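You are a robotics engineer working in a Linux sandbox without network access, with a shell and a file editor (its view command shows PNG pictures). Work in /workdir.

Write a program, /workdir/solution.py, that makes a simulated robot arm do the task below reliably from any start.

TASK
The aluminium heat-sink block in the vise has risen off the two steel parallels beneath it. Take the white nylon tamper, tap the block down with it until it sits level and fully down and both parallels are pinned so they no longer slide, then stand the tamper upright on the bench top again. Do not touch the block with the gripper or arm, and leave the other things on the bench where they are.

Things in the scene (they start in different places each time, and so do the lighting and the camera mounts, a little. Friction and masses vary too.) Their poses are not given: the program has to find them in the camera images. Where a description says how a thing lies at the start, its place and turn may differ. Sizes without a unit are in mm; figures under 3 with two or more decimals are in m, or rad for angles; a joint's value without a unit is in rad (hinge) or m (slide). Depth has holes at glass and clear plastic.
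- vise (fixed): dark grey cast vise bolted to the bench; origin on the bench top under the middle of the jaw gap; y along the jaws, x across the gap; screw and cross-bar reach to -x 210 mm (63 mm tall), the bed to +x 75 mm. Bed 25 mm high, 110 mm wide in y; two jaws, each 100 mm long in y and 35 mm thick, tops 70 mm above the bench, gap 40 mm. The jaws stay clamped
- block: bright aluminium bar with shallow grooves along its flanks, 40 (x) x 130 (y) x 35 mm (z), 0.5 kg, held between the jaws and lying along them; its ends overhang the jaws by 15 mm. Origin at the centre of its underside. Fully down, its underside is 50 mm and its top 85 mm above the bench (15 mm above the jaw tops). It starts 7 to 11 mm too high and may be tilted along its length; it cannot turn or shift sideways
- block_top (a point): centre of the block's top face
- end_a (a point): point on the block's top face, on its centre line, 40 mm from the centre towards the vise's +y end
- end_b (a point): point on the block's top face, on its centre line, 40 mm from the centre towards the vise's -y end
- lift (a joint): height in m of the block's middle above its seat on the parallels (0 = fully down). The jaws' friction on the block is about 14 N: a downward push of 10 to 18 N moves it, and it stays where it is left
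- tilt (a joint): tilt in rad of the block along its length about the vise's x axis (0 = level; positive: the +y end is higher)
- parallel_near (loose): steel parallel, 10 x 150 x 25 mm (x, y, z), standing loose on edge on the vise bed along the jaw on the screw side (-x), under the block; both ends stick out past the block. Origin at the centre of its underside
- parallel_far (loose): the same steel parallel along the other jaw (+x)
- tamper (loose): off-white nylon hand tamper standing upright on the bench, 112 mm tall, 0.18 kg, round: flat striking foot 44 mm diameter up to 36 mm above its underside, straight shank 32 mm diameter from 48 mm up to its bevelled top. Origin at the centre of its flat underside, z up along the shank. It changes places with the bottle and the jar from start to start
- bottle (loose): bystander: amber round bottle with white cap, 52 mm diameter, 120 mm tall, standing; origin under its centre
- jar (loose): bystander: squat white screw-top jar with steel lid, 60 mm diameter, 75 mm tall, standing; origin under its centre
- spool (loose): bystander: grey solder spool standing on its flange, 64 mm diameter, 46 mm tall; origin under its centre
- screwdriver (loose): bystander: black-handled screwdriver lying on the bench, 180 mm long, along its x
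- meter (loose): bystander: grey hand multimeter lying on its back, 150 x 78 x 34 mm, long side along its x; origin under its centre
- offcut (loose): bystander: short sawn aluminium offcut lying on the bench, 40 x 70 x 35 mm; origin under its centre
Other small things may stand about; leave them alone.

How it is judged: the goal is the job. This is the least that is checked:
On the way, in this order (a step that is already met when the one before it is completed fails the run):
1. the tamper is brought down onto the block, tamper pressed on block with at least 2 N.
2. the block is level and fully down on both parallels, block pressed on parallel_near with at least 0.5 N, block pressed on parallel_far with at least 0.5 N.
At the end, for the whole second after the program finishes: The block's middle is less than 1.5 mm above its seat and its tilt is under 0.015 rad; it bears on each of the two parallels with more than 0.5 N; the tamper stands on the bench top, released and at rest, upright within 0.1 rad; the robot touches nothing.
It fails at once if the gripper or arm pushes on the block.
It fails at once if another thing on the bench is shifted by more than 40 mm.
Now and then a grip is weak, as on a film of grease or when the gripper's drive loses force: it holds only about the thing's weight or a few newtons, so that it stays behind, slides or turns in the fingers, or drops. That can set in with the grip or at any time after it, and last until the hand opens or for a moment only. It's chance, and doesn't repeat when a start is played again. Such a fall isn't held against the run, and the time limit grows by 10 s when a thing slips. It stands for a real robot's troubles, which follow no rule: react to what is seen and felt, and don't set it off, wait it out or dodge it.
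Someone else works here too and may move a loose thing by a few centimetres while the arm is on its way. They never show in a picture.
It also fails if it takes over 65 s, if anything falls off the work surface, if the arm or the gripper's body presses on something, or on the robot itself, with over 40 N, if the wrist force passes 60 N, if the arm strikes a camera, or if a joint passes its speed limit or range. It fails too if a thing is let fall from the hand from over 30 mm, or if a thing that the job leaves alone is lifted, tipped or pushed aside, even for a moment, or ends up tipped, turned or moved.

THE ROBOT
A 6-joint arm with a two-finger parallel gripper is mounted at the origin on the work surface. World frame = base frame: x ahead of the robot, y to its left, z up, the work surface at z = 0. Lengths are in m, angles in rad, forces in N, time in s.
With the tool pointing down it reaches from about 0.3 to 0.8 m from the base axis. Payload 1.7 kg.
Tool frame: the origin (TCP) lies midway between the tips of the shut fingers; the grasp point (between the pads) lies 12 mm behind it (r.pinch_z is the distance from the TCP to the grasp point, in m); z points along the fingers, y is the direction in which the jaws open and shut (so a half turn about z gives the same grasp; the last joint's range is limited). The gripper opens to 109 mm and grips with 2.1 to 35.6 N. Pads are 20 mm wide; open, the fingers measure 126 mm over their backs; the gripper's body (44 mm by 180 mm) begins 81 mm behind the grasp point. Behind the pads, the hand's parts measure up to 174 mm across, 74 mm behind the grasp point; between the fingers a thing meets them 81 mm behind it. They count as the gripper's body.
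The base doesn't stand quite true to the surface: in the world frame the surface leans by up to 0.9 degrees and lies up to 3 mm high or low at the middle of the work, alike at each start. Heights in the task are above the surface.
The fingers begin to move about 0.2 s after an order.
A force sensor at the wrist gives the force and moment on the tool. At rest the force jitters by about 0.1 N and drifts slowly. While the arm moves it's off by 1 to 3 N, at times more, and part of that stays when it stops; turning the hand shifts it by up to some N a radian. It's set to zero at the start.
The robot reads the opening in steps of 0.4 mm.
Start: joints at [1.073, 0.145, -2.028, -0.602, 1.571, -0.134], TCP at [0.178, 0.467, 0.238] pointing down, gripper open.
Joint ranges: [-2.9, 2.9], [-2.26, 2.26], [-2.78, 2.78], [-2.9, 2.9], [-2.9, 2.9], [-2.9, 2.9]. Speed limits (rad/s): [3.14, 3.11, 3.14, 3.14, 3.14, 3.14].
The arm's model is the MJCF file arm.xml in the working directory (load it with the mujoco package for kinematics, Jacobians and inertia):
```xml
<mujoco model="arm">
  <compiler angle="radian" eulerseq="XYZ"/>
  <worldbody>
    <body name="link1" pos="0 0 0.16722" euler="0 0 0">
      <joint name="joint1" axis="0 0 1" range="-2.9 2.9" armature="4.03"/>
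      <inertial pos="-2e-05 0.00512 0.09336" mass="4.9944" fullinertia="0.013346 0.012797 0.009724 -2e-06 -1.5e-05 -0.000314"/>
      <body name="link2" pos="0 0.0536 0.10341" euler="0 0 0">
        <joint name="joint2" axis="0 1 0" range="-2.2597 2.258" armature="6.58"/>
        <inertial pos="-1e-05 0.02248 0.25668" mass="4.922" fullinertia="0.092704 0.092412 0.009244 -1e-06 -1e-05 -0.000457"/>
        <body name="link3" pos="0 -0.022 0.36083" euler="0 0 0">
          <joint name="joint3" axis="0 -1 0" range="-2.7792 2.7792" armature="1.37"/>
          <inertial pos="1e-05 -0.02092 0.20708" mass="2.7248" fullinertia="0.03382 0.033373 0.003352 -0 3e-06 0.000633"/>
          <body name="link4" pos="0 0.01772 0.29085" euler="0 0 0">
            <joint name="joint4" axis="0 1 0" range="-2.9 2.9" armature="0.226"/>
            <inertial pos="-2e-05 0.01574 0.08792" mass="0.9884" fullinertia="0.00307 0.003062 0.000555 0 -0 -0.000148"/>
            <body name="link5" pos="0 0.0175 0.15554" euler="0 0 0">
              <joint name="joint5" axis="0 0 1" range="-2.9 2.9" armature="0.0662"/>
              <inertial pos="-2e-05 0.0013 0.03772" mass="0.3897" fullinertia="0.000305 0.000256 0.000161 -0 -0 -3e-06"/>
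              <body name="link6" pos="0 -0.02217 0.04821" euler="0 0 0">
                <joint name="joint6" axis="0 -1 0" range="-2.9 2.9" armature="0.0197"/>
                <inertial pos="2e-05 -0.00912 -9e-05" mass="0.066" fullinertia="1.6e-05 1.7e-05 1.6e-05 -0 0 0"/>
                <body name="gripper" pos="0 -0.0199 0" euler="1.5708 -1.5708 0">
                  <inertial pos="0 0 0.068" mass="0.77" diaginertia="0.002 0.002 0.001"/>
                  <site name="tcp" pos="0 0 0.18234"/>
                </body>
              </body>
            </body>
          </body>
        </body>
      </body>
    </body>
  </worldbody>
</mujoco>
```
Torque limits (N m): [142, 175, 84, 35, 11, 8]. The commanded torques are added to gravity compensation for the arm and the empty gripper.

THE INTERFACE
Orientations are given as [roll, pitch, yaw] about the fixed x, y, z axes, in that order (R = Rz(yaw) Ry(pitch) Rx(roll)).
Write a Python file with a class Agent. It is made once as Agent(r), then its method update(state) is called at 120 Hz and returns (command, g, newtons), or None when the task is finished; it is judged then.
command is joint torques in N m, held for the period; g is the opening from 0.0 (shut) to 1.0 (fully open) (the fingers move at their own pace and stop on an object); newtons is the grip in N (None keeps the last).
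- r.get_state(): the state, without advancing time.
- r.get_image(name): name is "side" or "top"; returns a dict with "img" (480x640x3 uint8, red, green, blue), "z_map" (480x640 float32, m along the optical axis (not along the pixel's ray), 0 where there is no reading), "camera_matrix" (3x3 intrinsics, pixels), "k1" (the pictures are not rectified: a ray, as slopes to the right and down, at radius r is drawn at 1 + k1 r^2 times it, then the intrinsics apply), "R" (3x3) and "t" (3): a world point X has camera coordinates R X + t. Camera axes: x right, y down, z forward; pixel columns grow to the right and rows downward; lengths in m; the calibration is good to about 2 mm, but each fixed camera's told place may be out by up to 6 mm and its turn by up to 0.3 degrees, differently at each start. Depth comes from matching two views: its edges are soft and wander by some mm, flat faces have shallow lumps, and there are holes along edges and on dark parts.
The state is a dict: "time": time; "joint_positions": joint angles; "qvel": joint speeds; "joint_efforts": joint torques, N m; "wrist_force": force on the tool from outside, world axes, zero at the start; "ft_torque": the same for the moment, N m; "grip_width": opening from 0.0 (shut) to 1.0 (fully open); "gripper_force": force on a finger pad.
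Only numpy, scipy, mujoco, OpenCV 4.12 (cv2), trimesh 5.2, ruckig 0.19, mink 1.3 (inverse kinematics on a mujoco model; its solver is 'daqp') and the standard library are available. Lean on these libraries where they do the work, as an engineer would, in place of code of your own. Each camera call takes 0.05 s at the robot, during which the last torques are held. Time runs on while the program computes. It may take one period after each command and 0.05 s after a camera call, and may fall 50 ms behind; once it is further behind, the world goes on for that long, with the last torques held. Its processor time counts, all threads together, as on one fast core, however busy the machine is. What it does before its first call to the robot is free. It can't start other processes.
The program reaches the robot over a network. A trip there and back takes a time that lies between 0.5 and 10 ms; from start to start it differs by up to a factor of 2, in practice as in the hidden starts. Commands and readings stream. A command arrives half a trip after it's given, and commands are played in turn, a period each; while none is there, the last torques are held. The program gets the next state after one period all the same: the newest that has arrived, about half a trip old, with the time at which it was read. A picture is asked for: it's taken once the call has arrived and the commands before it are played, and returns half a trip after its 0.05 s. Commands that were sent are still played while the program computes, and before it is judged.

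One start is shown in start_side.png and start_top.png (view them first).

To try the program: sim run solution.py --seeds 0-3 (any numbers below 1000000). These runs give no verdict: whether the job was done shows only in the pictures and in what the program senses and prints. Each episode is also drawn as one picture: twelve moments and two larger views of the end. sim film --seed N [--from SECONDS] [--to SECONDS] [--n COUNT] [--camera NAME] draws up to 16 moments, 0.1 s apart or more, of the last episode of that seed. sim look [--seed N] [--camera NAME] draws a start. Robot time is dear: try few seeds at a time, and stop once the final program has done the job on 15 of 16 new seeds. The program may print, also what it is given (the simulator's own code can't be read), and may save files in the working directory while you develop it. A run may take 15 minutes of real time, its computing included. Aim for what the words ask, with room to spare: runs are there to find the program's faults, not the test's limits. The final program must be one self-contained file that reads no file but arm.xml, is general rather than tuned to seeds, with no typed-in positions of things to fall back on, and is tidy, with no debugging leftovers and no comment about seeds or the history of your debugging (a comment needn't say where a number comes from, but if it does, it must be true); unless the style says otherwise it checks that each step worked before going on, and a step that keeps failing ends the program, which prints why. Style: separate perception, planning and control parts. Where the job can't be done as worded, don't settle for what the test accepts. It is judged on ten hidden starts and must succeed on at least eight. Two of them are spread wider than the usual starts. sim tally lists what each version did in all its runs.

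View /workdir/start_side.png

View /workdir/start_top.png

```bash
cd /workdir; ls -la; cat arm.xml; sim --help; sim run --help; nproc; python -V
```

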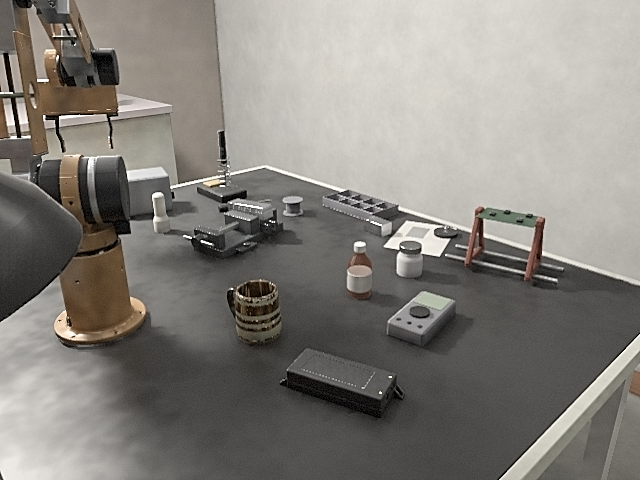

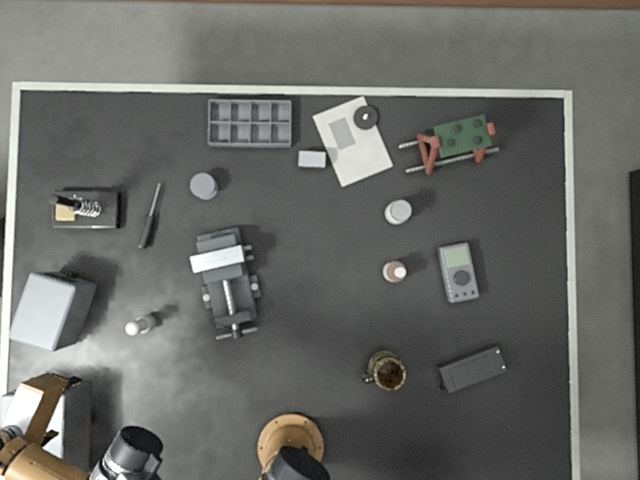

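```text
total 848
drwxr-xr-x  3 agent agent   4096 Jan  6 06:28 .
drwxr-xr-x 23 root  root    4096 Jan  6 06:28 ..
-rw-r--r--  1 agent agent   2083 Jan  1  1970 arm.xml
drwxr-xr-x  2 agent agent   4096 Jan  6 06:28 pics
-rw-r--r--  1 agent agent 431365 Jan  1  1970 start_side.png
-rw-r--r--  1 agent agent 414895 Jan  1  1970 start_top.png
<mujoco model="arm">
  <compiler angle="radian" eulerseq="XYZ"/>
  <worldbody>
    <body name="link1" pos="0 0 0.16722" euler="0 0 0">
      <joint name="joint1" axis="0 0 1" range="-2.9 2.9" armature="4.03"/>
      <inertial pos="-2e-05 0.00512 0.09336" mass="4.9944" fullinertia="0.013346 0.012797 0.009724 -2e-06 -1.5e-05 -0.000314"/>
      <body name="link2" pos="0 0.0536 0.10341" euler="0 0 0">
        <joint name="joint2" axis="0 1 0" range="-2.2597 2.258" armature="6.58"/>
        <inertial pos="-1e-05 0.02248 0.25668" mass="4.922" fullinertia="0.092704 0.092412 0.009244 -1e-06 -1e-05 -0.000457"/>
        <body name="link3" pos="0 -0.022 0.36083" euler="0 0 0">
          <joint name="joint3" axis="0 -1 0" range="-2.7792 2.7792" armature="1.37"/>
          <inertial pos="1e-05 -0.02092 0.20708" mass="2.7248" fullinertia="0.03382 0.033373 0.003352 -0 3e-06 0.000633"/>
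          <body name="link4" pos="0 0.01772 0.29085" euler="0 0 0">
            <joint name="joint4" axis="0 1 0" range="-2.9 2.9" armature="0.226"/>
            <inertial pos="-2e-05 0.01574 0.08792" mass="0.9884" fullinertia="0.00307 0.003062 0.000555 0 -0 -0.000148"/>
            <body name="link5" pos="0 0.0175 0.15554" euler="0 0 0">
              <joint name="joint5" axis="0 0 1" range="-2.9 2.9" armature="0.0662"/>
              <inertial pos="-2e-05 0.0013 0.03772" mass="0.3897" fullinertia="0.000305 0.000256 0.000161 -0 -0 -3e-06"/>
              <body name="link6" pos="0 -0.02217 0.04821" euler="0 0 0">
                <joint name="joint6" axis="0 -1 0" range="-2.9 2.9" armature="0.0197"/>
                <inertial pos="2e-05 -0.00912 -9e-05" mass="0.066" fullinertia="1.6e-05 1.7e-05 1.6e-05 -0 0 0"/>
                <body name="gripper" pos="0 -0.0199 0" euler="1.5708 -1.5708 0">
                  <inertial pos="0 0 0.068" mass="0.77" diaginertia="0.002 0.002 0.001"/>
                  <site name="tcp" pos="0 0 0.18234"/>
                </body>
              </body>
            </body>
          </body>
        </body>
      </body>
    </body>
  </worldbody>
</mujoco>usage: sim [-h] {run,look,film,tally} ...

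positional arguments:
  {run,look,film,tally}

options:
  -h, --help            show this help message and exit
usage: sim run [-h] [--seeds SEEDS] [--film] program

positional arguments:
  program

options:
  -h, --help     show this help message and exit
  --seeds SEEDS
  --film
4
Python 3.13.15
```

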